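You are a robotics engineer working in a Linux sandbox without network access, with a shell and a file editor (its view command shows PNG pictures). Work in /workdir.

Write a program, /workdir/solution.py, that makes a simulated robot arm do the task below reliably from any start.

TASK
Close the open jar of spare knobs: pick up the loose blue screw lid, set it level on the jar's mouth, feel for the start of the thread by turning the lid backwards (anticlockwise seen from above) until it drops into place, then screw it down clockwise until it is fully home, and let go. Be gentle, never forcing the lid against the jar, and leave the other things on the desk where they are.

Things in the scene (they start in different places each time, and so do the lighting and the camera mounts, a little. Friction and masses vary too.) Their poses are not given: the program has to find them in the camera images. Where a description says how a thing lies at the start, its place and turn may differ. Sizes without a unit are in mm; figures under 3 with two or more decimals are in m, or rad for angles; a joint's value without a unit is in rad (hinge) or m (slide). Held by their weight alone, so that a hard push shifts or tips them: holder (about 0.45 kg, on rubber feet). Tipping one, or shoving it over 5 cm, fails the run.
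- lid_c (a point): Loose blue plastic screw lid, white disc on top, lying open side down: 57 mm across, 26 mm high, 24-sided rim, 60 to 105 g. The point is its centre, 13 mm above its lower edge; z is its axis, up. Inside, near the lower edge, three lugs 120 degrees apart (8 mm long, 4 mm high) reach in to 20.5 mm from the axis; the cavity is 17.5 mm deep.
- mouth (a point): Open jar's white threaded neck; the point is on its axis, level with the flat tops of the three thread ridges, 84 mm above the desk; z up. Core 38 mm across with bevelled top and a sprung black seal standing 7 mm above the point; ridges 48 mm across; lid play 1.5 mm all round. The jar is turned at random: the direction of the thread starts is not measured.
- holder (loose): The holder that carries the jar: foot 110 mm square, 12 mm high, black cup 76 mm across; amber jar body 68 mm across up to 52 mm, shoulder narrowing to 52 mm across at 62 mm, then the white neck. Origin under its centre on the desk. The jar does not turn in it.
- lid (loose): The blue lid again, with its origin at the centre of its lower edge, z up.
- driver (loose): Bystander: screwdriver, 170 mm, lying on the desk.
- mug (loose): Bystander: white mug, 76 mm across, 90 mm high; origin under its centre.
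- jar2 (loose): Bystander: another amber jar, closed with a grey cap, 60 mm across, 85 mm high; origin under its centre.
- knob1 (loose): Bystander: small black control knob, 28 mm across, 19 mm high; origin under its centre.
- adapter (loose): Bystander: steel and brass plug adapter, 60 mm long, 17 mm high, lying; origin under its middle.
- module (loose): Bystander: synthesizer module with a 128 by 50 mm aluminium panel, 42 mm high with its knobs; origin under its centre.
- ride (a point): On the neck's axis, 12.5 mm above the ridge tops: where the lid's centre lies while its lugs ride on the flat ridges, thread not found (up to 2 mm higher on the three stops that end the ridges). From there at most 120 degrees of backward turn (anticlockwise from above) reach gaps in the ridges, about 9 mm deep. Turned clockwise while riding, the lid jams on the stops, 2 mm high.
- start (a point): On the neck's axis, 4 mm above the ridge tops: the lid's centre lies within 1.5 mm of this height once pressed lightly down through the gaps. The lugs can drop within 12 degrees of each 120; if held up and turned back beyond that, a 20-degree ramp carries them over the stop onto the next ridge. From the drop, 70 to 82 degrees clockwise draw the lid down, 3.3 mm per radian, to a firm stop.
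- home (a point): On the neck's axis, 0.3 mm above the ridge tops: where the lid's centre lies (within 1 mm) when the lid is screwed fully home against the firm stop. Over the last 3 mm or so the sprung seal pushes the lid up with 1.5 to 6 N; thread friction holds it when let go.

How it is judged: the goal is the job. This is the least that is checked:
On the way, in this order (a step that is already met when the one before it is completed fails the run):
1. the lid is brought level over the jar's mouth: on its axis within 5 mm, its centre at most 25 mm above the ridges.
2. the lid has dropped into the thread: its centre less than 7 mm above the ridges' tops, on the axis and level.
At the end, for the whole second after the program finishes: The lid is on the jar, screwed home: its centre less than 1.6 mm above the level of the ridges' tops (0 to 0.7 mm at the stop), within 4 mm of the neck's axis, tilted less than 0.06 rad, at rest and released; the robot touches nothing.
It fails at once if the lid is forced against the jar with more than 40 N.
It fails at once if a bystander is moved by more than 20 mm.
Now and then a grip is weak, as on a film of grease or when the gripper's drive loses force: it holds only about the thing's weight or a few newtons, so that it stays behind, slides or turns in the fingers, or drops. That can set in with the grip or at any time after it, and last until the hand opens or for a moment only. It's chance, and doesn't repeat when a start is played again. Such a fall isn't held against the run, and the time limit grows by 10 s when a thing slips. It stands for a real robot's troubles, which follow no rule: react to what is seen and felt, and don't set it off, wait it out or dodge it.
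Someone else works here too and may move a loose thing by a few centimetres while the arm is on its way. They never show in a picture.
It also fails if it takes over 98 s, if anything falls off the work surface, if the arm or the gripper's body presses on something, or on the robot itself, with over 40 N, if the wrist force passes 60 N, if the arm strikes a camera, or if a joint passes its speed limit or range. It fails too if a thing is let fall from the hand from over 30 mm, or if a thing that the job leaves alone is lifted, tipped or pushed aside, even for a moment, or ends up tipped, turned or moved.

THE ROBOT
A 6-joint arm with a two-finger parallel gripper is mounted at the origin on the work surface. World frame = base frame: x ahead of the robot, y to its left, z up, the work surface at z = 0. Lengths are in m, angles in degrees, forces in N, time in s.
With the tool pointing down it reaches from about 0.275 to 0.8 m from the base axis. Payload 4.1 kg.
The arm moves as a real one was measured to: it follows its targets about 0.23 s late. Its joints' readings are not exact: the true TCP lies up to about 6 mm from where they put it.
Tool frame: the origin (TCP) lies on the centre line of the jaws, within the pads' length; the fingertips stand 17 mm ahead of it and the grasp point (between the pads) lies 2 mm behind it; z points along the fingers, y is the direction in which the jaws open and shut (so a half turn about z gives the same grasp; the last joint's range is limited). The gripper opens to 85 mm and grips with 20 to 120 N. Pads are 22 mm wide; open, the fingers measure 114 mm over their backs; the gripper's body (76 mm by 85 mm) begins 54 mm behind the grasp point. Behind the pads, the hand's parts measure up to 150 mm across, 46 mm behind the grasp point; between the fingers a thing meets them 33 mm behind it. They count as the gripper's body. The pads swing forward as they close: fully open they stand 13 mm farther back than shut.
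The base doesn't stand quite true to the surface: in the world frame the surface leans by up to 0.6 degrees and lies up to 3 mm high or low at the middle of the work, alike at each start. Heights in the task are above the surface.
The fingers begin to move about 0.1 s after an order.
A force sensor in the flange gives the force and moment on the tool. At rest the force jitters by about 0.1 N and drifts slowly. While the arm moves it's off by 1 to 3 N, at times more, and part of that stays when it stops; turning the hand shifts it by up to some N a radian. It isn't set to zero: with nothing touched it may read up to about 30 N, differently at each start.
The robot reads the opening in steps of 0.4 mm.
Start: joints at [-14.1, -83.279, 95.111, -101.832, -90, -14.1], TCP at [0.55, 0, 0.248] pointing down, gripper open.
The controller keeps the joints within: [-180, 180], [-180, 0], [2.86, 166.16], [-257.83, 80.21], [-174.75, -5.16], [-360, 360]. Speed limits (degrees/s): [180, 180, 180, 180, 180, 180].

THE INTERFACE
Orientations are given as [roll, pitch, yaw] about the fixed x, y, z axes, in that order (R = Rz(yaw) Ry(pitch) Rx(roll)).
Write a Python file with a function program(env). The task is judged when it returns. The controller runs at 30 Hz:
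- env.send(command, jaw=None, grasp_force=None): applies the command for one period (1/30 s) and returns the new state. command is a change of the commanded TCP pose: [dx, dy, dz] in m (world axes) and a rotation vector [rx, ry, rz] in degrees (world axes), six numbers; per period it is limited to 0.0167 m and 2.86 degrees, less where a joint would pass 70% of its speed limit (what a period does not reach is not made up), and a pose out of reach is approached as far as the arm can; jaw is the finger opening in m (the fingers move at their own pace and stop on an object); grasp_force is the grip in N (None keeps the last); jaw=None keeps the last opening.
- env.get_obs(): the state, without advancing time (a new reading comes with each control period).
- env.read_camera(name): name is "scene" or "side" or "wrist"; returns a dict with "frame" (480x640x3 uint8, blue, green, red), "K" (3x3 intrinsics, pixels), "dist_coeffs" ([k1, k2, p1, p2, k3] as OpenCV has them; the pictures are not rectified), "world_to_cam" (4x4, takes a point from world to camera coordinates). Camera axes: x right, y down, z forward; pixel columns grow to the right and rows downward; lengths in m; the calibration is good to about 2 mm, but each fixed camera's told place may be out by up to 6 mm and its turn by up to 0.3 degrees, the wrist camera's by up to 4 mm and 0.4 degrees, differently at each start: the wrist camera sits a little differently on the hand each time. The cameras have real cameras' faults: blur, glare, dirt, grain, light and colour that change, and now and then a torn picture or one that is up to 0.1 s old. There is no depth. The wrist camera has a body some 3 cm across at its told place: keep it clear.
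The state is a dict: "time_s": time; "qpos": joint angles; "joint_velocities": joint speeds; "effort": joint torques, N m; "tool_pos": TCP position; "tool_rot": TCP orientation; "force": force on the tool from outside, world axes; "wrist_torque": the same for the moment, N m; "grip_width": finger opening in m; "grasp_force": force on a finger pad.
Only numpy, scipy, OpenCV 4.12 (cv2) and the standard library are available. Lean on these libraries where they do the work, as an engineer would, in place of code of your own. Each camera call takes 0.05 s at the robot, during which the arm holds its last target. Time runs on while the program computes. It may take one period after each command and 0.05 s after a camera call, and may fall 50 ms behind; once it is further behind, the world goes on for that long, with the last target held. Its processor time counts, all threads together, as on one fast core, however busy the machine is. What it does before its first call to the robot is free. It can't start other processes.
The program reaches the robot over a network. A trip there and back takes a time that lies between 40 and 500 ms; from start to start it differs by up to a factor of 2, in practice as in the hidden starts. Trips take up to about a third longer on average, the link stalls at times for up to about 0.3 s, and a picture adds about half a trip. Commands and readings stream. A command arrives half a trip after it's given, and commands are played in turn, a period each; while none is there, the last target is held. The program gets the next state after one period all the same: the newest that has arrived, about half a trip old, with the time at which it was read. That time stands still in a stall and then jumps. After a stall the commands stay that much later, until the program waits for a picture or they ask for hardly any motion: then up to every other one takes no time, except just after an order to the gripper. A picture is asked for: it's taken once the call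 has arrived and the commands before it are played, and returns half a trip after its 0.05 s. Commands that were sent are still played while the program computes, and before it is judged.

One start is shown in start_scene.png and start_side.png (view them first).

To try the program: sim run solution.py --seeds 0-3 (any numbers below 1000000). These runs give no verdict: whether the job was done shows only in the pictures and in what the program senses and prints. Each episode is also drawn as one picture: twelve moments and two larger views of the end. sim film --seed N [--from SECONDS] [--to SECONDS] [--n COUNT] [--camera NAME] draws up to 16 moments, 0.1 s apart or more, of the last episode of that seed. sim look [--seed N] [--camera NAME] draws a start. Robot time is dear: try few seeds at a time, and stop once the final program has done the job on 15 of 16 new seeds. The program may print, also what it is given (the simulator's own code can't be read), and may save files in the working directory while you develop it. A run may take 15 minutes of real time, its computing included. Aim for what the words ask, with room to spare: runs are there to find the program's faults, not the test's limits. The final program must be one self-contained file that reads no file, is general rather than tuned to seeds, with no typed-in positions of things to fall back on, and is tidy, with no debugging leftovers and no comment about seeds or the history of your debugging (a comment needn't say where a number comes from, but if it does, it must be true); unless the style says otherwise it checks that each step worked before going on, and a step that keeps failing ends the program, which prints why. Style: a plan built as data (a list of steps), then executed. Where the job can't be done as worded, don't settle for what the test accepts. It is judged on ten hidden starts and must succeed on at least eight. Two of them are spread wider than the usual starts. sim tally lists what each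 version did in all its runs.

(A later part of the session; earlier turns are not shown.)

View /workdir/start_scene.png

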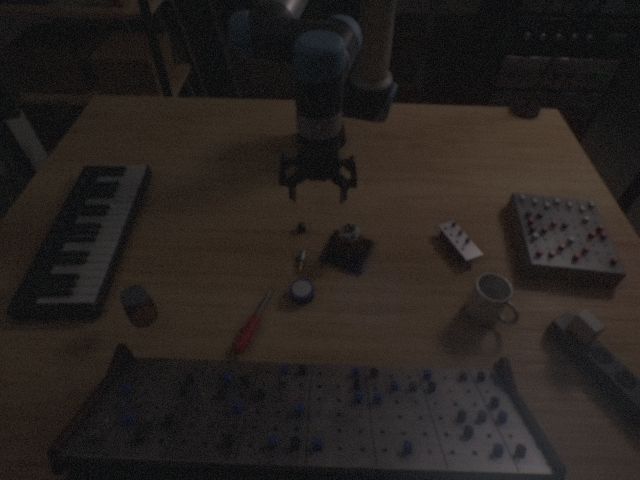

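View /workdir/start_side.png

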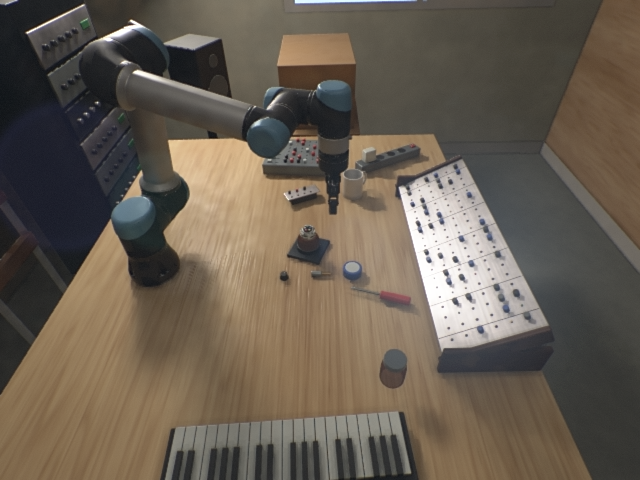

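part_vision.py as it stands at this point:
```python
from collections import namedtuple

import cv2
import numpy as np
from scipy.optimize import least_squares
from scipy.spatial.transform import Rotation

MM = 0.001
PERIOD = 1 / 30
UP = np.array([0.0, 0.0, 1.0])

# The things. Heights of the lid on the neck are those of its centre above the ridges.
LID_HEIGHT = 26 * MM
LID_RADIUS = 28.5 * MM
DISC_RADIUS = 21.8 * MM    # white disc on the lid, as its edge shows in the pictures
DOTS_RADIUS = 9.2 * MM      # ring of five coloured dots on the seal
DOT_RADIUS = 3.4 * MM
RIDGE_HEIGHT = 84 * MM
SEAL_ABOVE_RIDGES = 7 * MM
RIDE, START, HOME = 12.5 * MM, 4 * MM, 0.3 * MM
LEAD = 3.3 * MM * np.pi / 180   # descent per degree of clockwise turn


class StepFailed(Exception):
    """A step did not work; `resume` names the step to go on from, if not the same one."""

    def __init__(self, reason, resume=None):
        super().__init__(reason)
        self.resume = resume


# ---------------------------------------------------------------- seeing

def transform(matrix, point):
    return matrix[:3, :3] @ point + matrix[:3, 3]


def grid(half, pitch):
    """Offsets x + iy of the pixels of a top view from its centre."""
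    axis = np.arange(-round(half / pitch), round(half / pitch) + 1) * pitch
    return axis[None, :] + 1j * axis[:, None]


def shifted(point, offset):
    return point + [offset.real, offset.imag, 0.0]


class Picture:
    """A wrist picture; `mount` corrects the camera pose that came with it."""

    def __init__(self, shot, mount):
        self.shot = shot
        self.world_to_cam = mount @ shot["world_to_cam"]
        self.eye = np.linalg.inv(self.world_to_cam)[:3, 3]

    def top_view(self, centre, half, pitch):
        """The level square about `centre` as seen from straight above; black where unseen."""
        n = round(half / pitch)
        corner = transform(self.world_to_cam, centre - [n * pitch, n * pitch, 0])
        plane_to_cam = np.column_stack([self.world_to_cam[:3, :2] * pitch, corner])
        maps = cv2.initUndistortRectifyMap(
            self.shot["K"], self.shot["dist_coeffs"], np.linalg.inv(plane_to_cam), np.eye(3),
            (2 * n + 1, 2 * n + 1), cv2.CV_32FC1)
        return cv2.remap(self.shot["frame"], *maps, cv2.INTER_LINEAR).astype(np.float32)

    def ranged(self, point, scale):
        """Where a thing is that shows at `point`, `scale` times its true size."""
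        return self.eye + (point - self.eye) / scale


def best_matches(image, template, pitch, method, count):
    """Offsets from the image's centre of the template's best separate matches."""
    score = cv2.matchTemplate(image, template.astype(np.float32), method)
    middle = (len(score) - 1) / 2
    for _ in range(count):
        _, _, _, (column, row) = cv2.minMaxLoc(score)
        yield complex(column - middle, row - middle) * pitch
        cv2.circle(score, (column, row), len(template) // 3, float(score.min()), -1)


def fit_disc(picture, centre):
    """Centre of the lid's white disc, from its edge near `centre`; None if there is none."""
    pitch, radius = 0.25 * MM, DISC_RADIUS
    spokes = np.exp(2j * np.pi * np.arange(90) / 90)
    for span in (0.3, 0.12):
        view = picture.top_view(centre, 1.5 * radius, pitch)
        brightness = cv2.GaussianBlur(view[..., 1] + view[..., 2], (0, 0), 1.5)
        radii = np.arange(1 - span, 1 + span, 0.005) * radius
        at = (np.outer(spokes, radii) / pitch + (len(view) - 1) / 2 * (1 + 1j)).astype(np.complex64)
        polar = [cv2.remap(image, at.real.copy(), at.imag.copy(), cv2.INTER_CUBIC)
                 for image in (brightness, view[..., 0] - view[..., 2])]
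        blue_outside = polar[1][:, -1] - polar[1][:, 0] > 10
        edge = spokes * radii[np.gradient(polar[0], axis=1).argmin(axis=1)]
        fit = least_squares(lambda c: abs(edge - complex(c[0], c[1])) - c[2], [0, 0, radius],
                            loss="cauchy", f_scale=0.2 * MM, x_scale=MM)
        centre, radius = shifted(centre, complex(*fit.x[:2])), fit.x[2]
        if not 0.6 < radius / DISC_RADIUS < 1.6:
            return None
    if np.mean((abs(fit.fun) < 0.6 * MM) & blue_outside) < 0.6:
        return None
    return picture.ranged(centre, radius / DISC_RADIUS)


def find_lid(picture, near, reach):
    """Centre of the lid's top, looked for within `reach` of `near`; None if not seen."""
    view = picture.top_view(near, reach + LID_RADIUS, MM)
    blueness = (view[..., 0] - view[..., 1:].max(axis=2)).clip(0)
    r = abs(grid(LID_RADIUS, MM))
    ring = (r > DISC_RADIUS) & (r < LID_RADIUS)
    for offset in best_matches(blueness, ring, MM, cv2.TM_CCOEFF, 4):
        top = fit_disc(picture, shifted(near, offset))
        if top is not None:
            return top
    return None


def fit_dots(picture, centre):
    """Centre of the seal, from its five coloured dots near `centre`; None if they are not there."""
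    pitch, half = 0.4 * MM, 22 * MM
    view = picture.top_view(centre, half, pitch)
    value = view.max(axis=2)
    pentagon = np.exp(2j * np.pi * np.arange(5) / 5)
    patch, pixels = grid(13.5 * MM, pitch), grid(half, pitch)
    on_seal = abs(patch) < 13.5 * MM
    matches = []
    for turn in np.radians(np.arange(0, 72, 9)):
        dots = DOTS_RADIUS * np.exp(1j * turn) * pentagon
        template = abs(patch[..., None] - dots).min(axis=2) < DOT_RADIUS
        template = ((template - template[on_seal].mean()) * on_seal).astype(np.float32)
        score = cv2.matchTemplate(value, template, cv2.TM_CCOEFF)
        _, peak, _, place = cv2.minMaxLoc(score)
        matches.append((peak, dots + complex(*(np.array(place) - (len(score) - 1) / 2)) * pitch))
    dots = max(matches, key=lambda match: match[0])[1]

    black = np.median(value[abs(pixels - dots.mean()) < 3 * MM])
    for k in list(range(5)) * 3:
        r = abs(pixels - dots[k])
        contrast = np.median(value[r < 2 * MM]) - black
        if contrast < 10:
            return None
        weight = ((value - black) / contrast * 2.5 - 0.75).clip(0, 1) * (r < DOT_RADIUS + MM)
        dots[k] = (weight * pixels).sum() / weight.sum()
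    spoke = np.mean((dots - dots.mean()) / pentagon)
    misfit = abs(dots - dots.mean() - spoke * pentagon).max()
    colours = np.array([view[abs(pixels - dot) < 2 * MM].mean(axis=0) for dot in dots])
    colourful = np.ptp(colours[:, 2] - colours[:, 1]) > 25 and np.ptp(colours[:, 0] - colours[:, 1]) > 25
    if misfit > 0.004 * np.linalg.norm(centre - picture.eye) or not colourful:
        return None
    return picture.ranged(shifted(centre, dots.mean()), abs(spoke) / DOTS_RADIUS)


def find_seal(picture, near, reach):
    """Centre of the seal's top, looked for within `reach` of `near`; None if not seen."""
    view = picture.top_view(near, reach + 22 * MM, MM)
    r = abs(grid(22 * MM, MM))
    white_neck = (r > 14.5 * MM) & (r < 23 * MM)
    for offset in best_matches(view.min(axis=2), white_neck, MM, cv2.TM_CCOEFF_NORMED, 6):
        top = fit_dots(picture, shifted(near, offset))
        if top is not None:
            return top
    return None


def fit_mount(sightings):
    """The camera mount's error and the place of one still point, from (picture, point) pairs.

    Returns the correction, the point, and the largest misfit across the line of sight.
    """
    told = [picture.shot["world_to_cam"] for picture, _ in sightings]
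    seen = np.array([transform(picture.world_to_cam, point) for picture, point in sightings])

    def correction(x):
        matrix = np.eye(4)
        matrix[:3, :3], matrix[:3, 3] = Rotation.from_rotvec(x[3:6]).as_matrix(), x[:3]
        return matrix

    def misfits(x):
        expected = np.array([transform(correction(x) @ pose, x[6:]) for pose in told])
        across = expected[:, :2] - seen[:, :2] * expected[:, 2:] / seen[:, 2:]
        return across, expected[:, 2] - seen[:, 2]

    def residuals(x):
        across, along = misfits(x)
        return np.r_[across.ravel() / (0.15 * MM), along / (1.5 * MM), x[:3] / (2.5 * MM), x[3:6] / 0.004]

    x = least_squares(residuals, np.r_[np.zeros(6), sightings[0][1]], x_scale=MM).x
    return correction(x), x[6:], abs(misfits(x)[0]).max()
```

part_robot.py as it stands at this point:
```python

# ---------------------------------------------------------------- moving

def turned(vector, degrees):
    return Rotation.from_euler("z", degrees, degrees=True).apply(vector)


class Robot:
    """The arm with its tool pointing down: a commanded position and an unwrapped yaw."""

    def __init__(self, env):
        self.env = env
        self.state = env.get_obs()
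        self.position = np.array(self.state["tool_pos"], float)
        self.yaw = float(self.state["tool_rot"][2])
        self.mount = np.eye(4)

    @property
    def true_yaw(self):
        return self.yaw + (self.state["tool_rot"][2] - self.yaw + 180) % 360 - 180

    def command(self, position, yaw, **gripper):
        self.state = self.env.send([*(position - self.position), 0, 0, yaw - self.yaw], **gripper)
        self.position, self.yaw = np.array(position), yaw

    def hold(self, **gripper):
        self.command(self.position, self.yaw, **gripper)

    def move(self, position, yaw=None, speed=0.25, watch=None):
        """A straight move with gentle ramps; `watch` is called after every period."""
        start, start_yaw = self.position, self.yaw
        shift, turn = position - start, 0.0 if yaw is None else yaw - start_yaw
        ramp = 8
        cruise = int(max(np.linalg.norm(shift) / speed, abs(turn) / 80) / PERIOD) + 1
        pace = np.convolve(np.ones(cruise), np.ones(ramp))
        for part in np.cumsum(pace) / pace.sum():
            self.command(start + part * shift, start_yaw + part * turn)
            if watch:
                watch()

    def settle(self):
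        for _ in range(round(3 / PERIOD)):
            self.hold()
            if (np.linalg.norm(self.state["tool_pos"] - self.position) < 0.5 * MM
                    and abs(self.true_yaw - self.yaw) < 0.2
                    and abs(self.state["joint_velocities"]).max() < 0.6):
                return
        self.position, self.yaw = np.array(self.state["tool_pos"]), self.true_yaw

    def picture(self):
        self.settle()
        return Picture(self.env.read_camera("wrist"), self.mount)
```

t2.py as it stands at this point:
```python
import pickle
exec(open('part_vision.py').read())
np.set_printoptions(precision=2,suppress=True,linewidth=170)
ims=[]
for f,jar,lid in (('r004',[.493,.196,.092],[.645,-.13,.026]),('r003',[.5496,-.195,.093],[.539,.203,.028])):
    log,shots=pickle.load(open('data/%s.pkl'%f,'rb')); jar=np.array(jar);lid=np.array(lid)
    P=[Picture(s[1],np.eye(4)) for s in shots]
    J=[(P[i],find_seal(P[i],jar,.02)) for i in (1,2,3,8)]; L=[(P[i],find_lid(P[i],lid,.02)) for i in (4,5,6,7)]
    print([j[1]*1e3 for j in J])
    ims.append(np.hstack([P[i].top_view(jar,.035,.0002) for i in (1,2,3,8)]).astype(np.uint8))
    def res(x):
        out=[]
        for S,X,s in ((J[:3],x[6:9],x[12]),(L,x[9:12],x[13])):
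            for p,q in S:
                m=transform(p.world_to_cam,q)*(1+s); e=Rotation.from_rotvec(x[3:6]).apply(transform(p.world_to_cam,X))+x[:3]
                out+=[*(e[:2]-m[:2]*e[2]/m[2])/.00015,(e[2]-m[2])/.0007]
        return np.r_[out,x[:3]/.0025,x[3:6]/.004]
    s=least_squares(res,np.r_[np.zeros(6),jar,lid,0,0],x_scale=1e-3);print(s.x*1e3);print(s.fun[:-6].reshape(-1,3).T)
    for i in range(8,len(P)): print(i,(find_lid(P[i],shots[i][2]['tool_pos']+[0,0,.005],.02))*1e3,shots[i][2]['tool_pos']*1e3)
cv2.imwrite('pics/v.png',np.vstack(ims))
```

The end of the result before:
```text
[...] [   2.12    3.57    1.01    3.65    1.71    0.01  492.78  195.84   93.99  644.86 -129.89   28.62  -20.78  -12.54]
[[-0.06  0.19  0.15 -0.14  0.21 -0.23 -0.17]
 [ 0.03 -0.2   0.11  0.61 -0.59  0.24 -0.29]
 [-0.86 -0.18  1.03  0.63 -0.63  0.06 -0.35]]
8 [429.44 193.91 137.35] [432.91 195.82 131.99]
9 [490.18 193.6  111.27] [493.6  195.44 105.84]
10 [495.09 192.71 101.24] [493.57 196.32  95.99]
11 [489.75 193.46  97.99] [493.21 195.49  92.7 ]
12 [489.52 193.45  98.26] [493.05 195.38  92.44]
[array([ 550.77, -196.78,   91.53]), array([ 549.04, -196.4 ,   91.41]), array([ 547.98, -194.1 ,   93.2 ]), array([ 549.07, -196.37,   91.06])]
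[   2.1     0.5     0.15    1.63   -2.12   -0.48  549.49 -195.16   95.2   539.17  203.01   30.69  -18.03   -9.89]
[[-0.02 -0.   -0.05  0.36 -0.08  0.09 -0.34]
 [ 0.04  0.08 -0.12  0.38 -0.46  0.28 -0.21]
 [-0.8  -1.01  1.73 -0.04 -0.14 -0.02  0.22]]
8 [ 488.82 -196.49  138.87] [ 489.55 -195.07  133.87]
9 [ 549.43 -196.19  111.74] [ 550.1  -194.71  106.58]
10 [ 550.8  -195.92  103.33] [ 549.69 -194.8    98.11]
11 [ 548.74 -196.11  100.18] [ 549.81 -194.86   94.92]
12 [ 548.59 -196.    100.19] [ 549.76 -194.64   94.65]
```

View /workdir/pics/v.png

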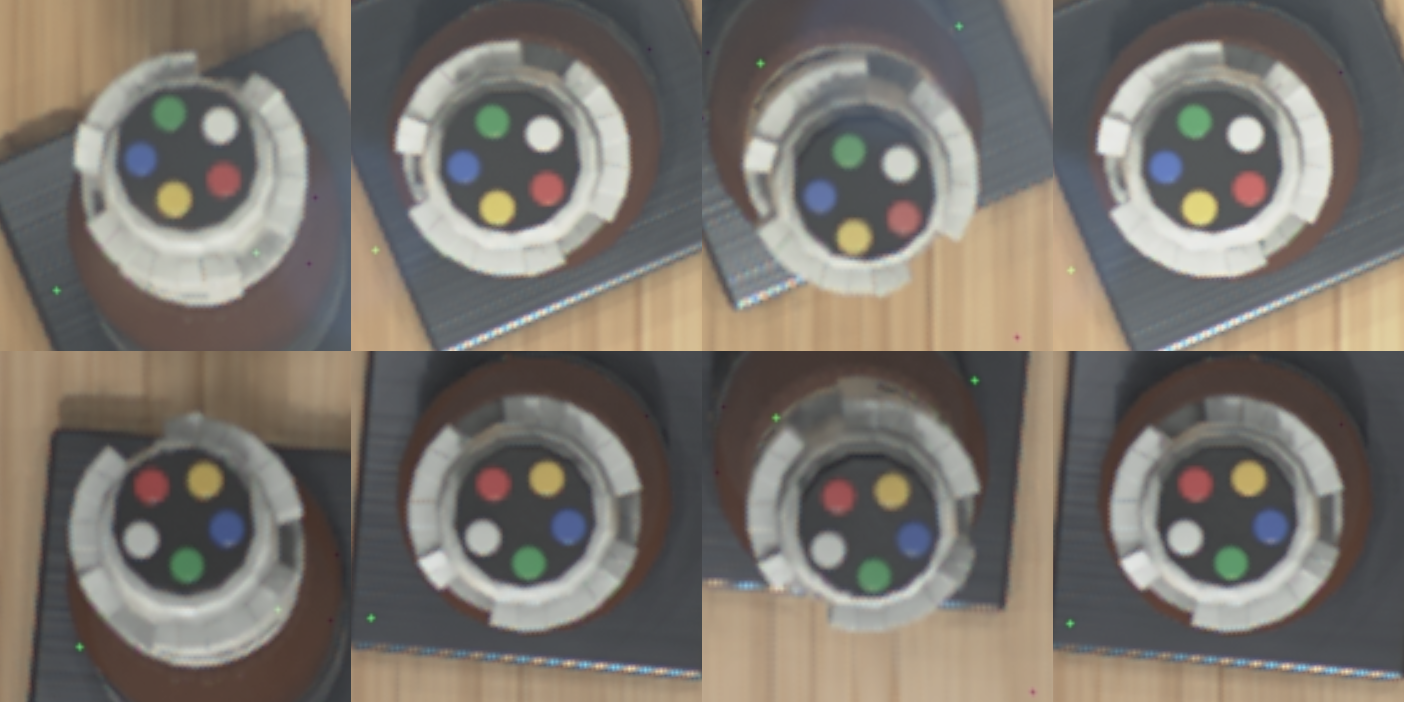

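```bash
cd /workdir; cat > solution.py <<'E'
"""Screw the loose blue lid onto the open jar.

The wrist camera finds the lid by its white disc and the jar by the five dots on its seal;
the wrist's force and torque tell the drop into the thread and the stop at its end.
PLAN, at the end of the file, lists the steps.
"""
from collections import Counter, namedtuple

import cv2
import numpy as np
from scipy.optimize import least_squares
from scipy.spatial.transform import Rotation

MM = 0.001
PERIOD = 1 / 30
UP = np.array([0.0, 0.0, 1.0])

# The things
LID_HEIGHT = 26 * MM
LID_RADIUS = 28.5 * MM
DISC_RADIUS = 21.55 * MM        # white disc on the lid
DOTS_RADIUS = 9 * MM            # ring of five dots on the seal
DOT_RADIUS = 3.4 * MM
SEAL_HEIGHT = 91 * MM
SEAL_ABOVE_RIDGES = 7 * MM
THREAD_LEAD = 3.3 * MM * np.pi / 180    # descent per degree

# Levels: heights of the lid's centre above the ridges
CARRY_LEVEL = 35 * MM
HOVER_LEVEL = 24 * MM
TOUCH_LEVEL = 20 * MM           # below this the lid is lowered by feel
MAX_RIDE_LEVEL = 16.5 * MM
DROPPED_LEVEL = 8 * MM
MAX_HOME_LEVEL = 2.2 * MM       # home, with the camera's uncertainty
LOWEST_LEVEL = -2 * MM

# The hand
OPEN, AROUND_LID, SHUT = 85 * MM, 74 * MM, 40 * MM
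GRIP_FORCE = 25
GRIP_DEPTH = 5 * MM             # TCP below the lid's top
SAFE_HEIGHT = 0.135             # TCP height at which the hand clears everything loose
SURVEY_POSES = [(0.52, 0, 0.36), (0.42, 0, 0.33), (0.5, 0.17, 0.3), (0.5, -0.17, 0.3), (0.62, 0, 0.33)]

# Feeling. Commands act late, so each may lead the last reading by a little only.
TOUCH_FORCE, SEARCH_FORCE, SCREW_FORCE, MAX_FORCE = 3, 6, 3, 25
STOP_TORQUE = 0.15
MAX_SINK_LEAD = 1 * MM
MAX_TRIES = 5


class StepFailed(Exception):
    """A step did not work; `resume` is the action to go on from, if not the same one."""

    def __init__(self, reason, resume=None):
        super().__init__(reason)
        self.resume = resume


# ---------------------------------------------------------------- seeing

Disc = namedtuple("Disc", "centre tilt")


def transform(matrix, point):
    return matrix[:3, :3] @ point + matrix[:3, 3]


def grid(half, pitch):
    """Offsets x + iy of the pixels of a top view from its centre."""
    axis = np.arange(-round(half / pitch), round(half / pitch) + 1) * pitch
    return axis[None, :] + 1j * axis[:, None]


def shifted(point, offset):
    return point + np.stack([np.real(offset), np.imag(offset), 0 * np.real(offset)], axis=-1)


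class Picture:
    """A wrist picture; `mount` corrects the camera pose that came with it."""

    def __init__(self, shot, mount):
        self.shot = shot
        self.world_to_cam = mount @ shot["world_to_cam"]
        self.eye = np.linalg.inv(self.world_to_cam)[:3, 3]

    def top_view(self, centre, half, pitch):
        """The level square about `centre` as seen from straight above; black where unseen."""
        n = round(half / pitch)
        corner = transform(self.world_to_cam, centre - [n * pitch, n * pitch, 0])
        plane_to_cam = np.column_stack([self.world_to_cam[:3, :2] * pitch, corner])
        maps = cv2.initUndistortRectifyMap(
            self.shot["K"], self.shot["dist_coeffs"], np.linalg.inv(plane_to_cam), np.eye(3),
            (2 * n + 1, 2 * n + 1), cv2.CV_32FC1)
        return cv2.remap(self.shot["frame"], *maps, cv2.INTER_LINEAR).astype(np.float32)

    def at_height(self, point, height):
        """The point at `height` on the line of sight through `point`."""
        return self.eye + (point - self.eye) * (height - self.eye[2]) / (point[2] - self.eye[2])


def best_matches(image, template, pitch, method, count):
    """Offsets from the image's centre of the template's best separate matches."""
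    score = cv2.matchTemplate(image, template.astype(np.float32), method)
    middle = (len(score) - 1) / 2
    for _ in range(count):
        _, _, _, (column, row) = cv2.minMaxLoc(score)
        yield complex(column - middle, row - middle) * pitch
        cv2.circle(score, (column, row), len(template) // 3, float(score.min()), -1)


def disc_edge(picture, centre):
    """Points of the plane through `centre` where white turns to blue, going out from it."""
    pitch = 0.25 * MM
    view = picture.top_view(centre, 1.6 * DISC_RADIUS, pitch)
    spokes = np.exp(2j * np.pi * np.arange(90) / 90)
    radii = np.arange(0.6, 1.5, 0.004) * DISC_RADIUS
    at = (np.outer(spokes, radii) / pitch + (len(view) - 1) / 2 * (1 + 1j)).astype(np.complex64)
    polar = cv2.remap(cv2.GaussianBlur(view, (0, 0), 1.5), at.real.copy(), at.imag.copy(), cv2.INTER_CUBIC)
    blueness = polar[..., 0] - polar[..., 2]
    turns_blue = np.zeros(blueness.shape, bool)
    turns_blue[:, 25:-25] = blueness[:, 50:] - blueness[:, :-50] > 10
    fall = np.gradient(polar[..., 1] + polar[..., 2], axis=1) * turns_blue
    return shifted(centre, spokes * radii[fall.argmin(axis=1)])[fall.min(axis=1) < 0]


def fit_disc(picture, centre):
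    """The lid's white disc near `centre`, as a circle in space; None if there is none."""
    def misfits(x):
        normal = np.r_[x[3:], 1]
        hits = picture.eye + rays * ((x[:3] - picture.eye) @ normal / (rays @ normal))[:, None]
        return np.r_[np.linalg.norm(hits - x[:3], axis=1) - DISC_RADIUS, x[3:] * 2 * MM]

    for _ in range(2):
        rays = disc_edge(picture, centre) - picture.eye
        if len(rays) < 55:
            return None
        fit = least_squares(misfits, np.r_[centre, 0, 0], loss="soft_l1", f_scale=0.15 * MM,
                            x_scale=[MM, MM, MM, 0.05, 0.05], max_nfev=40)
        centre = fit.x[:3]
    if np.sum(abs(fit.fun[:-2]) < 0.003 * np.linalg.norm(centre - picture.eye)) < 55:
        return None
    return Disc(centre, np.degrees(np.arctan(np.hypot(*fit.x[3:]))))


def find_lid(picture, near, reach):
    """The disc on the lid's top, looked for within `reach` of `near`; None if not seen."""
    view = picture.top_view(near, reach + LID_RADIUS, MM)
    blueness = (view[..., 0] - view[..., 1:].max(axis=2)).clip(0)
    r = abs(grid(LID_RADIUS, MM))
    blue_ring = ((r > DISC_RADIUS) & (r < LID_RADIUS)) * 1.0 - (r < 0.7 * DISC_RADIUS)
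    for offset in best_matches(blueness, blue_ring, MM, cv2.TM_CCORR, 4):
        disc = fit_disc(picture, shifted(near, offset))
        if disc:
            return disc
    return None


def fit_dots(picture, centre):
    """Centre of the seal, from its five coloured dots near `centre`; None if they are not there."""
    pitch, half = 0.4 * MM, 22 * MM
    view = picture.top_view(centre, half, pitch)
    value = view.max(axis=2)
    pentagon = np.exp(2j * np.pi * np.arange(5) / 5)
    patch, pixels = grid(13.5 * MM, pitch), grid(half, pitch)
    on_seal = abs(patch) < 13.5 * MM
    matches = []
    for turn in np.radians(np.arange(0, 72, 9)):
        dots = DOTS_RADIUS * np.exp(1j * turn) * pentagon
        template = abs(patch[..., None] - dots).min(axis=2) < DOT_RADIUS
        template = ((template - template[on_seal].mean()) * on_seal).astype(np.float32)
        score = cv2.matchTemplate(value, template, cv2.TM_CCOEFF)
        _, peak, _, place = cv2.minMaxLoc(score)
        matches.append((peak, dots + complex(*(np.array(place) - (len(score) - 1) / 2)) * pitch))
    dots = max(matches, key=lambda match: match[0])[1]

    black = np.median(value[abs(pixels - dots.mean()) < 3 * MM])
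    for k in list(range(5)) * 3:
        r = abs(pixels - dots[k])
        contrast = np.median(value[r < 2 * MM]) - black
        if contrast < 10:
            return None
        weight = ((value - black) / contrast * 2.5 - 0.75).clip(0, 1) * (r < DOT_RADIUS + MM)
        dots[k] = (weight * pixels).sum() / weight.sum()
    spoke = np.mean((dots - dots.mean()) / pentagon)
    misfit = abs(dots - dots.mean() - spoke * pentagon).max()
    blue, green, red = np.array([view[abs(pixels - dot) < 2 * MM].mean(axis=0) for dot in dots]).T
    if misfit > 0.004 * np.linalg.norm(centre - picture.eye) or min(np.ptp(red - green), np.ptp(blue - green)) < 25:
        return None
    return picture.eye + (shifted(centre, dots.mean()) - picture.eye) * DOTS_RADIUS / abs(spoke)


def find_seal(picture, near, reach):
    """Centre of the seal's top, looked for within `reach` of `near`; None if not seen."""
    view = picture.top_view(near, reach + 22 * MM, MM)
    r = abs(grid(22 * MM, MM))
    white_neck = (r > 14.5 * MM) & (r < 23 * MM)
    for offset in best_matches(view.min(axis=2), white_neck, MM, cv2.TM_CCOEFF_NORMED, 8):
        top = fit_dots(picture, shifted(near, offset))
        if top is not None:
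            return top
    return None


def fit_mount(sightings):
    """The camera mount's error and the place of one still point, from (picture, point) pairs.

    Returns the correction, the point, and the largest misfit across the line of sight.
    """
    told = [picture.shot["world_to_cam"] for picture, _ in sightings]
    seen = np.array([transform(picture.world_to_cam, point) for picture, point in sightings])

    def correction(x):
        matrix = np.eye(4)
        matrix[:3, :3], matrix[:3, 3] = Rotation.from_rotvec(x[3:6]).as_matrix(), x[:3]
        return matrix

    def misfits(x):
        expected = np.array([transform(correction(x) @ pose, x[6:]) for pose in told])
        across = expected[:, :2] - seen[:, :2] * expected[:, 2:] / seen[:, 2:]
        return across, expected[:, 2] - seen[:, 2]

    def residuals(x):
        across, along = misfits(x)
        return np.r_[across.ravel() / (0.15 * MM), along / MM, x[:3] / (2.5 * MM), x[3:6] / 0.004]

    x = least_squares(residuals, np.r_[np.zeros(6), sightings[0][1]], x_scale=MM).x
    return correction(x), x[6:], abs(misfits(x)[0]).max()


def freest_yaw(picture, lid_top):
    """The yaw that keeps the open fingers farthest from whatever is not bare desk."""
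    pitch, half = 2 * MM, 90 * MM
    view = cv2.GaussianBlur(picture.top_view(lid_top - LID_HEIGHT / 2 * UP, half, pitch), (0, 0), 1)
    pixels = grid(half, pitch)
    around = (abs(pixels) > LID_RADIUS + 7 * MM) & (abs(pixels) < half)
    shade = np.log(view + 8)
    shade -= np.median(shade[around], axis=0)
    brightness = shade.mean(axis=2)
    other_colour = np.linalg.norm(shade - brightness[..., None], axis=2) > 0.16
    clutter = pixels[around & (other_colour | (brightness < -0.7))]

    def cost(yaw):
        in_hand = clutter * np.exp(-1j * np.radians(yaw))
        gap = np.hypot((abs(in_hand.real) - 14 * MM).clip(0), (abs(in_hand.imag) - 55 * MM).clip(0))
        return np.exp(-gap / (7 * MM)).sum() + abs(yaw) / 90

    return float(min(range(-90, 90, 10), key=cost))


# ---------------------------------------------------------------- moving

def turned(vector, degrees):
    return Rotation.from_euler("z", degrees, degrees=True).apply(vector)


class Robot:
    """The arm with its tool pointing down: a commanded position and an unwrapped yaw."""

    def __init__(self, env):
        self.env = env
        self.state = env.get_obs()
        self.position = np.array(self.state["tool_pos"], float)
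        self.yaw = float(self.state["tool_rot"][2])
        self.mount = np.eye(4)
        self.zero = np.zeros(2)

    @property
    def read_yaw(self):
        return self.yaw + (self.state["tool_rot"][2] - self.yaw + 180) % 360 - 180

    @property
    def load(self):
        """Upward force and anticlockwise torque on the tool, since the last tare."""
        return np.array([self.state["force"][2], self.state["wrist_torque"][2]]) - self.zero

    def command(self, position, yaw, **gripper):
        self.state = self.env.send([*(position - self.position), 0, 0, yaw - self.yaw], **gripper)
        self.position, self.yaw = np.array(position), yaw

    def hold(self, seconds=PERIOD, **gripper):
        for _ in range(round(seconds / PERIOD)):
            self.command(self.position, self.yaw, **gripper)

    def move(self, position, yaw=None, speed=0.25, watch=None):
        """A straight move with gentle ramps; `watch` is called after every period."""
        start, start_yaw = self.position, self.yaw
        shift, turn = position - start, 0.0 if yaw is None else yaw - start_yaw
        cruise = int(max(np.linalg.norm(shift) / speed, abs(turn) / 80) / PERIOD) + 1
        pace = np.convolve(np.ones(cruise), np.ones(8))
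        for part in np.cumsum(pace) / pace.sum():
            self.command(start + part * shift, start_yaw + part * turn)
            if watch:
                watch()

    def rise(self, height, **options):
        if self.position[2] < height - 5 * MM:
            self.move(np.r_[self.position[:2], height], **options)

    def settle(self, watch=None):
        """Wait until the arm is at rest; if that is not at its target, take the target from it."""
        for _ in range(round(3 / PERIOD)):
            self.hold()
            if watch:
                watch()
            if (np.linalg.norm(self.state["tool_pos"] - self.position) < 1.5 * MM
                    and abs(self.read_yaw - self.yaw) < 1.5
                    and np.abs(self.state["joint_velocities"]).max() < 0.5):
                return
        self.position, self.yaw = np.array(self.state["tool_pos"]), self.read_yaw

    def tare(self):
        loads = []
        for _ in range(6):
            self.hold()
            loads.append(self.load)
        self.zero = self.zero + np.mean(loads, axis=0)

    def open(self, width):
        for _ in range(round(2 / PERIOD)):
            self.hold(jaw=width)
            if self.state["grip_width"] > width - 3 * MM:
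                return

    def close(self):
        widths = []
        for _ in range(round(2.5 / PERIOD)):
            self.hold(jaw=SHUT, grasp_force=GRIP_FORCE)
            widths.append(self.state["grip_width"])
            if len(widths) > 8 and max(widths[-8:]) < AROUND_LID - 8 * MM and np.ptp(widths[-8:]) < 0.5 * MM:
                return

    def picture(self):
        self.settle()
        return Picture(self.env.read_camera("wrist"), self.mount)


class Job:
    """What is known of the lid and the jar, and the moves made with the lid in hand."""

    def __init__(self, env):
        self.robot = Robot(env)
        self.attempt = 0            # earlier failures of the running step
        self.seal = None            # centre of the seal's top
        self.jar_measured = False
        self.lid_top = None         # where the lid's top was last seen lying
        self.lid_origin = None      # where it was first gripped
        self.in_hand = None         # the lid's top from the TCP, at zero yaw
        self.on_neck = False
        self.screwed = 0.0          # degrees that the hand has turned since the drop

    def level_of(self, lid_top):
        return lid_top[2] - LID_HEIGHT / 2 - (self.seal[2] - SEAL_ABOVE_RIDGES)

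    def off_axis(self, lid_top):
        return np.linalg.norm((lid_top - self.seal)[:2])

    def held_top(self):
        """Where the lid's top is now, if it has not moved in the fingers."""
        return self.robot.state["tool_pos"] + turned(self.in_hand, self.robot.read_yaw)

    def tcp_for(self, level, yaw):
        """The TCP position that puts the held lid on the neck's axis at `level`."""
        return self.seal + (level - self.level_of(self.seal)) * UP - turned(self.in_hand, yaw)

    def check_grip(self):
        if abs(self.robot.state["grip_width"] - 2 * LID_RADIUS) > 3 * MM:
            raise StepFailed("the lid is not between the fingers", grip_lid if self.on_neck else survey)

    def measure_held_lid(self, picture):
        """Update `in_hand`; returns the disc and how far it has moved in the fingers."""
        expected = self.held_top()
        disc = find_lid(picture, expected, 25 * MM) or find_lid(self.robot.picture(), expected, 25 * MM)
        if not disc:
            self.check_grip()
            raise StepFailed("the lid is not seen in the hand", grip_lid if self.on_neck else put_back)
        self.in_hand = turned(disc.centre - self.robot.state["tool_pos"], -self.robot.read_yaw)
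        return disc, np.linalg.norm(disc.centre - expected)

    def feel(self, force, turn_rate=0.0, turn_lead=0.0, thread_lead=0.0):
        """One period of pressing the lid on the neck with `force`, turning about the neck's axis."""
        robot = self.robot
        self.check_grip()
        if robot.state["grasp_force"] < GRIP_FORCE / 3:
            raise StepFailed("the grip has gone weak", grip_lid)
        push = robot.load[0]
        if abs(push) > MAX_FORCE:
            robot.move(robot.position + np.sign(push) * 2 * MM * UP)
            raise StepFailed(f"the lid bears on the jar with {push:.0f} N", grip_lid)
        ahead = (robot.yaw - robot.read_yaw) * np.sign(turn_rate)
        turn = np.sign(turn_rate) * np.clip(turn_lead - ahead, 0, abs(turn_rate) * PERIOD)
        free = push < TOUCH_FORCE < force
        climb = -2.5 * MM if free else 0.15 * MM * (push - force)
        target = self.tcp_for(LOWEST_LEVEL, robot.yaw + turn)
        height = max(robot.position[2] + climb * PERIOD + turn * thread_lead,
                     min(robot.position[2], robot.state["tool_pos"][2] - MAX_SINK_LEAD), target[2])
        robot.command(np.r_[target[:2], height], robot.yaw + turn)

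    def feeling(self, seconds):
        """Yields the lid's level and whether it bears on the neck, for `seconds` at most."""
        for _ in range(round(seconds / PERIOD)):
            yield self.level_of(self.held_top()), self.robot.load[0] > TOUCH_FORCE


# ---------------------------------------------------------------- steps

def survey(job):
    """Find the lid, and the jar unless it is known, from high above the desk."""
    robot = job.robot
    robot.open(OPEN)
    robot.rise(SAFE_HEIGHT)
    job.on_neck, job.lid_top = False, None
    for pose in SURVEY_POSES:
        robot.move(np.array(pose), 0.0)
        picture = robot.picture()
        if job.lid_top is None:
            for height in (LID_HEIGHT, SEAL_HEIGHT + 20 * MM):
                disc = find_lid(picture, np.r_[pose[:2], height], 0.36)
                if disc:
                    job.lid_top = disc.centre
                    break
        if job.seal is None:
            seal = find_seal(picture, np.r_[pose[:2], SEAL_HEIGHT], 0.33)
            job.seal = None if seal is None else picture.at_height(seal, SEAL_HEIGHT)
        if job.lid_top is not None and job.seal is not None:
            return
    raise StepFailed("the jar is not seen" if job.seal is None else "no lid is seen lying top up")


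def measure_jar(job):
    """See the seal from three sides: that gives both its place and the camera mount's error."""
    robot = job.robot
    sightings = []
    for yaw, back in ((90, 0), (0, 60 * MM), (-90, 0)):
        yaw += 25.0 * job.attempt
        robot.move(np.r_[job.seal[:2], SAFE_HEIGHT] - turned([back, 0, 0], yaw), yaw)
        picture = robot.picture()
        seal = find_seal(picture, job.seal, 70 * MM)
        if seal is None:
            job.seal = None
            raise StepFailed("the seal is not seen from close by", survey)
        job.seal = seal
        sightings.append((picture, seal))
    mount, seal, misfit = fit_mount(sightings)
    if misfit > 0.6 * MM:
        raise StepFailed("the views of the seal do not agree")
    robot.mount, job.seal, job.jar_measured = mount, seal, True


def approach_lid(job):
    """Look straight down on the lid, then bring the hand over it, turned clear of its neighbours."""
    robot = job.robot
    robot.hold(jaw=AROUND_LID)
    height = max(SAFE_HEIGHT, job.lid_top[2] + 50 * MM)
    robot.rise(height)
    robot.move(np.r_[job.lid_top[:2] - [55 * MM, -20 * MM], height], 0.0)
    picture = robot.picture()
    disc = find_lid(picture, job.lid_top, 70 * MM)
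    if not disc:
        raise StepFailed("the lid is not seen from close by", survey)
    job.lid_top = disc.centre
    robot.move(np.r_[disc.centre[:2], height], freest_yaw(picture, disc.centre))
    robot.move(disc.centre + 28 * MM * UP, speed=0.15)


def grip_lid(job):
    """Take a last look, lower the open fingers around the lid and close them."""
    robot = job.robot
    robot.open(AROUND_LID)
    if job.on_neck:
        job.lid_top = job.held_top()
        if abs(robot.yaw) > 135:
            robot.move(robot.position + 35 * MM * UP)
            robot.move(robot.position, robot.yaw - np.copysign(180, robot.yaw))
    disc = find_lid(robot.picture(), job.lid_top, 60 * MM)
    if not disc:
        raise StepFailed("the lid is not seen under the hand", survey)
    job.lid_top = top = disc.centre
    job.on_neck = job.off_axis(top) < 3.5 * MM and job.level_of(top) < MAX_RIDE_LEVEL and disc.tilt < 6
    if np.linalg.norm((top - robot.position)[:2]) > 6 * MM:
        raise StepFailed("the lid has been moved", approach_lid)

    def watch():
        if robot.load[0] > 10:
            robot.move(top + 30 * MM * UP)
            raise StepFailed("the fingers met something", approach_lid)

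    robot.tare()
    robot.move(np.r_[top[:2], robot.position[2]])
    robot.move(top - GRIP_DEPTH * UP, speed=0.035, watch=watch)
    robot.settle(watch)
    robot.tare()
    robot.close()
    job.in_hand = GRIP_DEPTH * UP
    if job.lid_origin is None:
        job.lid_origin = top
    job.check_grip()
    if robot.state["grasp_force"] < GRIP_FORCE / 3:
        raise StepFailed("the grip is weak")


def lift_lid(job):
    """Lift the lid a little and see that it has come along."""
    robot = job.robot
    robot.move(robot.position + 15 * MM * UP, speed=0.08)
    disc, slip = job.measure_held_lid(robot.picture())
    if disc.tilt > 5:
        raise StepFailed("the lid is askew in the fingers", put_back)
    if slip > 3 * MM:
        robot.move(robot.position - max(0, disc.centre[2] - job.lid_top[2] - 2 * MM) * UP, speed=0.04)
        robot.settle()
        raise StepFailed("the lid slips in the fingers", grip_lid)


def carry_to_jar(job):
    """Stop short of the jar, where the camera sees the seal past the lid, and look at both."""
    robot = job.robot
    job.on_neck = False
    yaw = 30.0 * job.attempt - 30
    lookout = job.tcp_for(CARRY_LEVEL, yaw) - turned([65 * MM, 0, 0], yaw)
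    robot.rise(lookout[2], watch=job.check_grip)
    robot.move(lookout, yaw, watch=job.check_grip)
    picture = robot.picture()
    disc, _ = job.measure_held_lid(picture)
    if disc.tilt > 8:
        raise StepFailed("the lid is askew in the fingers", put_back)
    seal = find_seal(picture, job.seal, 70 * MM)
    if seal is None:
        raise StepFailed("the seal is not seen past the lid")
    seal = picture.at_height(seal, job.seal[2])
    moved, job.seal = job.off_axis(seal), seal
    if moved > 10 * MM:
        raise StepFailed("the jar has been moved")


def set_on_mouth(job):
    """Centre the lid over the neck and lower it until it bears."""
    robot = job.robot
    robot.move(job.tcp_for(CARRY_LEVEL, robot.yaw), speed=0.15, watch=job.check_grip)
    robot.move(job.tcp_for(HOVER_LEVEL, robot.yaw), speed=0.05, watch=job.check_grip)
    job.measure_held_lid(robot.picture())
    robot.tare()
    robot.move(job.tcp_for(TOUCH_LEVEL, robot.yaw), speed=0.02)
    job.on_neck, job.screwed = True, 0.0
    for level, bears in job.feeling(15):
        if bears and level > MAX_RIDE_LEVEL:
            raise StepFailed("the lid does not go over the neck", carry_to_jar)
        if bears or level < DROPPED_LEVEL:
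            return
        job.feel(SEARCH_FORCE)
    raise StepFailed("the lid does not reach the neck", grip_lid)


def find_thread(job):
    """Turn backwards while the lid bears on the ridges; let it sink whenever it does not."""
    robot = job.robot
    first_yaw = robot.yaw
    for level, bears in job.feeling(30):
        if level < DROPPED_LEVEL and (bears or level < LOWEST_LEVEL + MM):
            break
        if robot.yaw - first_yaw > 150:
            raise StepFailed("the lid does not drop into the thread", grip_lid)
        if bears:
            job.screwed = 0.0
        job.feel(SEARCH_FORCE, turn_rate=16 if bears else 0, turn_lead=7)
    disc, slip = job.measure_held_lid(robot.picture())
    if slip > 2.5 * MM:
        raise StepFailed("the lid slips in the fingers", grip_lid)
    if job.level_of(disc.centre) > DROPPED_LEVEL:
        raise StepFailed("the lid is not down in the thread", grip_lid)


def screw_down(job):
    """Follow the thread clockwise, slowly where the stop may come, until the torque rises."""
    robot = job.robot
    first_yaw = robot.yaw
    for level, _ in job.feeling(30):
        if robot.load[1] > STOP_TORQUE:
            break
        if first_yaw - robot.yaw > 95:
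            raise StepFailed("no stop is felt: the lid turns in the fingers", grip_lid)
        rate, lead = (20, 9) if job.screwed < 62 else (5, 1.8)
        yaw = robot.yaw
        job.feel(SCREW_FORCE, -rate, lead, THREAD_LEAD)
        job.screwed += yaw - robot.yaw
    else:
        raise StepFailed("no stop is reached", grip_lid)
    if job.screwed < 45 and level > MAX_HOME_LEVEL:
        robot.move(job.tcp_for(level + job.screwed * THREAD_LEAD, first_yaw), first_yaw)
        job.screwed = 0.0
        raise StepFailed("the lid jams early", grip_lid)
    robot.hold(0.4)


def let_go(job):
    """Open the fingers, see that the lid is home, and leave."""
    robot = job.robot
    robot.open(OPEN)
    disc = find_lid(robot.picture(), job.held_top(), 25 * MM)
    if not disc:
        raise StepFailed("the lid is not seen on the jar")
    level = job.level_of(disc.centre)
    if level > MAX_HOME_LEVEL or disc.tilt > 3.5:
        raise StepFailed(f"the lid stands {level / MM:.1f} mm high, tilted {disc.tilt:.1f} degrees", grip_lid)
    robot.move(robot.position + 60 * MM * UP, speed=0.15)
    robot.settle()
    print(f"The lid is home: seen {level / MM:.1f} mm above the ridges, tilted {disc.tilt:.1f} degrees.")


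def put_back(job):
    """Lay a badly held lid down where it first lay, to grip it afresh."""
    robot = job.robot
    place = job.lid_origin - turned(job.in_hand, robot.yaw)
    if np.linalg.norm((place - robot.position)[:2]) > 15 * MM:
        robot.rise(SAFE_HEIGHT)
        robot.move(np.r_[place[:2], robot.position[2]], watch=job.check_grip)
    robot.move(place + 20 * MM * UP, speed=0.15)
    robot.settle()
    robot.tare()
    while robot.position[2] > place[2] + 2 * MM and robot.load[0] < TOUCH_FORCE:
        lowest = robot.state["tool_pos"][2] - 2.5 * MM
        robot.command(np.r_[place[:2], max(robot.position[2] - 0.25 * MM, lowest)], robot.yaw)
    robot.settle()
    robot.open(OPEN)
    job.lid_top, job.on_neck = job.lid_origin, False


# ---------------------------------------------------------------- the plan

Step = namedtuple("Step", "action needed", defaults=[lambda job: True])

PLAN = [
    Step(survey),
    Step(measure_jar, lambda job: not job.jar_measured),
    Step(put_back, lambda job: False),      # reached only from a step that failed
    Step(approach_lid),
    Step(grip_lid),
    Step(lift_lid, lambda job: not job.on_neck),
    Step(carry_to_jar, lambda job: not job.on_neck),
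    Step(set_on_mouth, lambda job: not job.on_neck),
    Step(find_thread),
    Step(screw_down),
    Step(let_go),
]


def program(env):
    job = Job(env)
    actions = [step.action for step in PLAN]
    failures = Counter()
    index = 0
    while index < len(PLAN):
        action = actions[index]
        job.attempt = failures[action]
        try:
            action(job)
        except StepFailed as failure:
            failures[action] += 1
            print(f"{job.robot.state['time_s']:.1f} s, {action.__name__}: {failure}")
            if failures[action] == MAX_TRIES:
                print(f"Giving up: {action.__name__} failed {MAX_TRIES} times.")
                if job.on_neck:
                    job.robot.open(OPEN)
                    job.robot.rise(SAFE_HEIGHT + 30 * MM)
                job.robot.settle()
                return
            index = actions.index(failure.resume or action)
        else:
            index += 1
            while index < len(PLAN) and not PLAN[index].needed(job):
                index += 1
E
cat > t3.py <<'E'
import pickle,time
from solution import *
np.set_printoptions(precision=2,suppress=True,linewidth=170)
for f,lid in (('r004',[.645,-.13,.026]),('r003',[.539,.203,.028])):
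    log,shots=pickle.load(open('data/%s.pkl'%f,'rb'));lid=np.array(lid)
    for i,s in enumerate(shots):
        p=Picture(s[1],np.eye(4));t=time.time()
        d=find_lid(p,np.array([.52,0,.026]),.36) if i==0 else find_lid(p,lid if i<8 else s[2]['tool_pos'],.03)
        print(i,d and (d.centre*1e3,round(d.tilt,2)),round(time.time()-t,3), freest_yaw(p,d.centre) if i in(0,4) else '')
E
python3 t3.py
```

```text
0 (array([ 625.82, -124.13,   35.21]), np.float64(2.05)) 0.043 0.0
1 None 0.007 
2 None 0.006 
3 None 0.006 
4 (array([ 642.24, -127.07,   28.31]), np.float64(1.06)) 0.008 0.0
5 (array([ 642.57, -126.44,   27.89]), np.float64(0.17)) 0.008 
6 (array([ 647.23, -133.16,   27.98]), np.float64(1.17)) 0.008 
7 (array([ 641.79, -132.3 ,   28.6 ]), np.float64(1.31)) 0.008 
8 (array([430.66, 193.6 , 139.6 ]), np.float64(2.01)) 0.008 
9 (array([491.19, 193.32, 113.08]), np.float64(1.52)) 0.009 
10 (array([495.41, 193.63, 102.81]), np.float64(0.98)) 0.009 
11 (array([491.02, 193.21, 100.24]), np.float64(1.82)) 0.01 
12 (array([490.6 , 193.29, 100.11]), np.float64(1.33)) 0.009 
0 (array([550.99, 177.69,  31.94]), np.float64(0.48)) 0.039 -70.0
1 None 0.006 
2 None 0.006 
3 None 0.006 
4 (array([537.64, 203.11,  30.41]), np.float64(0.76)) 0.008 -70.0
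5 (array([537.4 , 203.31,  30.66]), np.float64(0.73)) 0.008 
6 (array([540.94, 203.04,  31.14]), np.float64(0.59)) 0.008 
7 (array([539.21, 201.12,  31.36]), np.float64(0.66)) 0.008 
8 (array([ 489.91, -196.79,  140.83]), np.float64(0.94)) 0.009 
9 (array([ 550.45, -196.48,  113.57]), np.float64(0.7)) 0.009 
10 (array([ 551.4 , -195.32,  104.8 ]), np.float64(0.21)) 0.008 
11 (array([ 549.33, -196.56,  101.4 ]), np.float64(0.46)) 0.01 
12 (array([ 549.29, -196.48,  101.58]), np.float64(0.47)) 0.009
```

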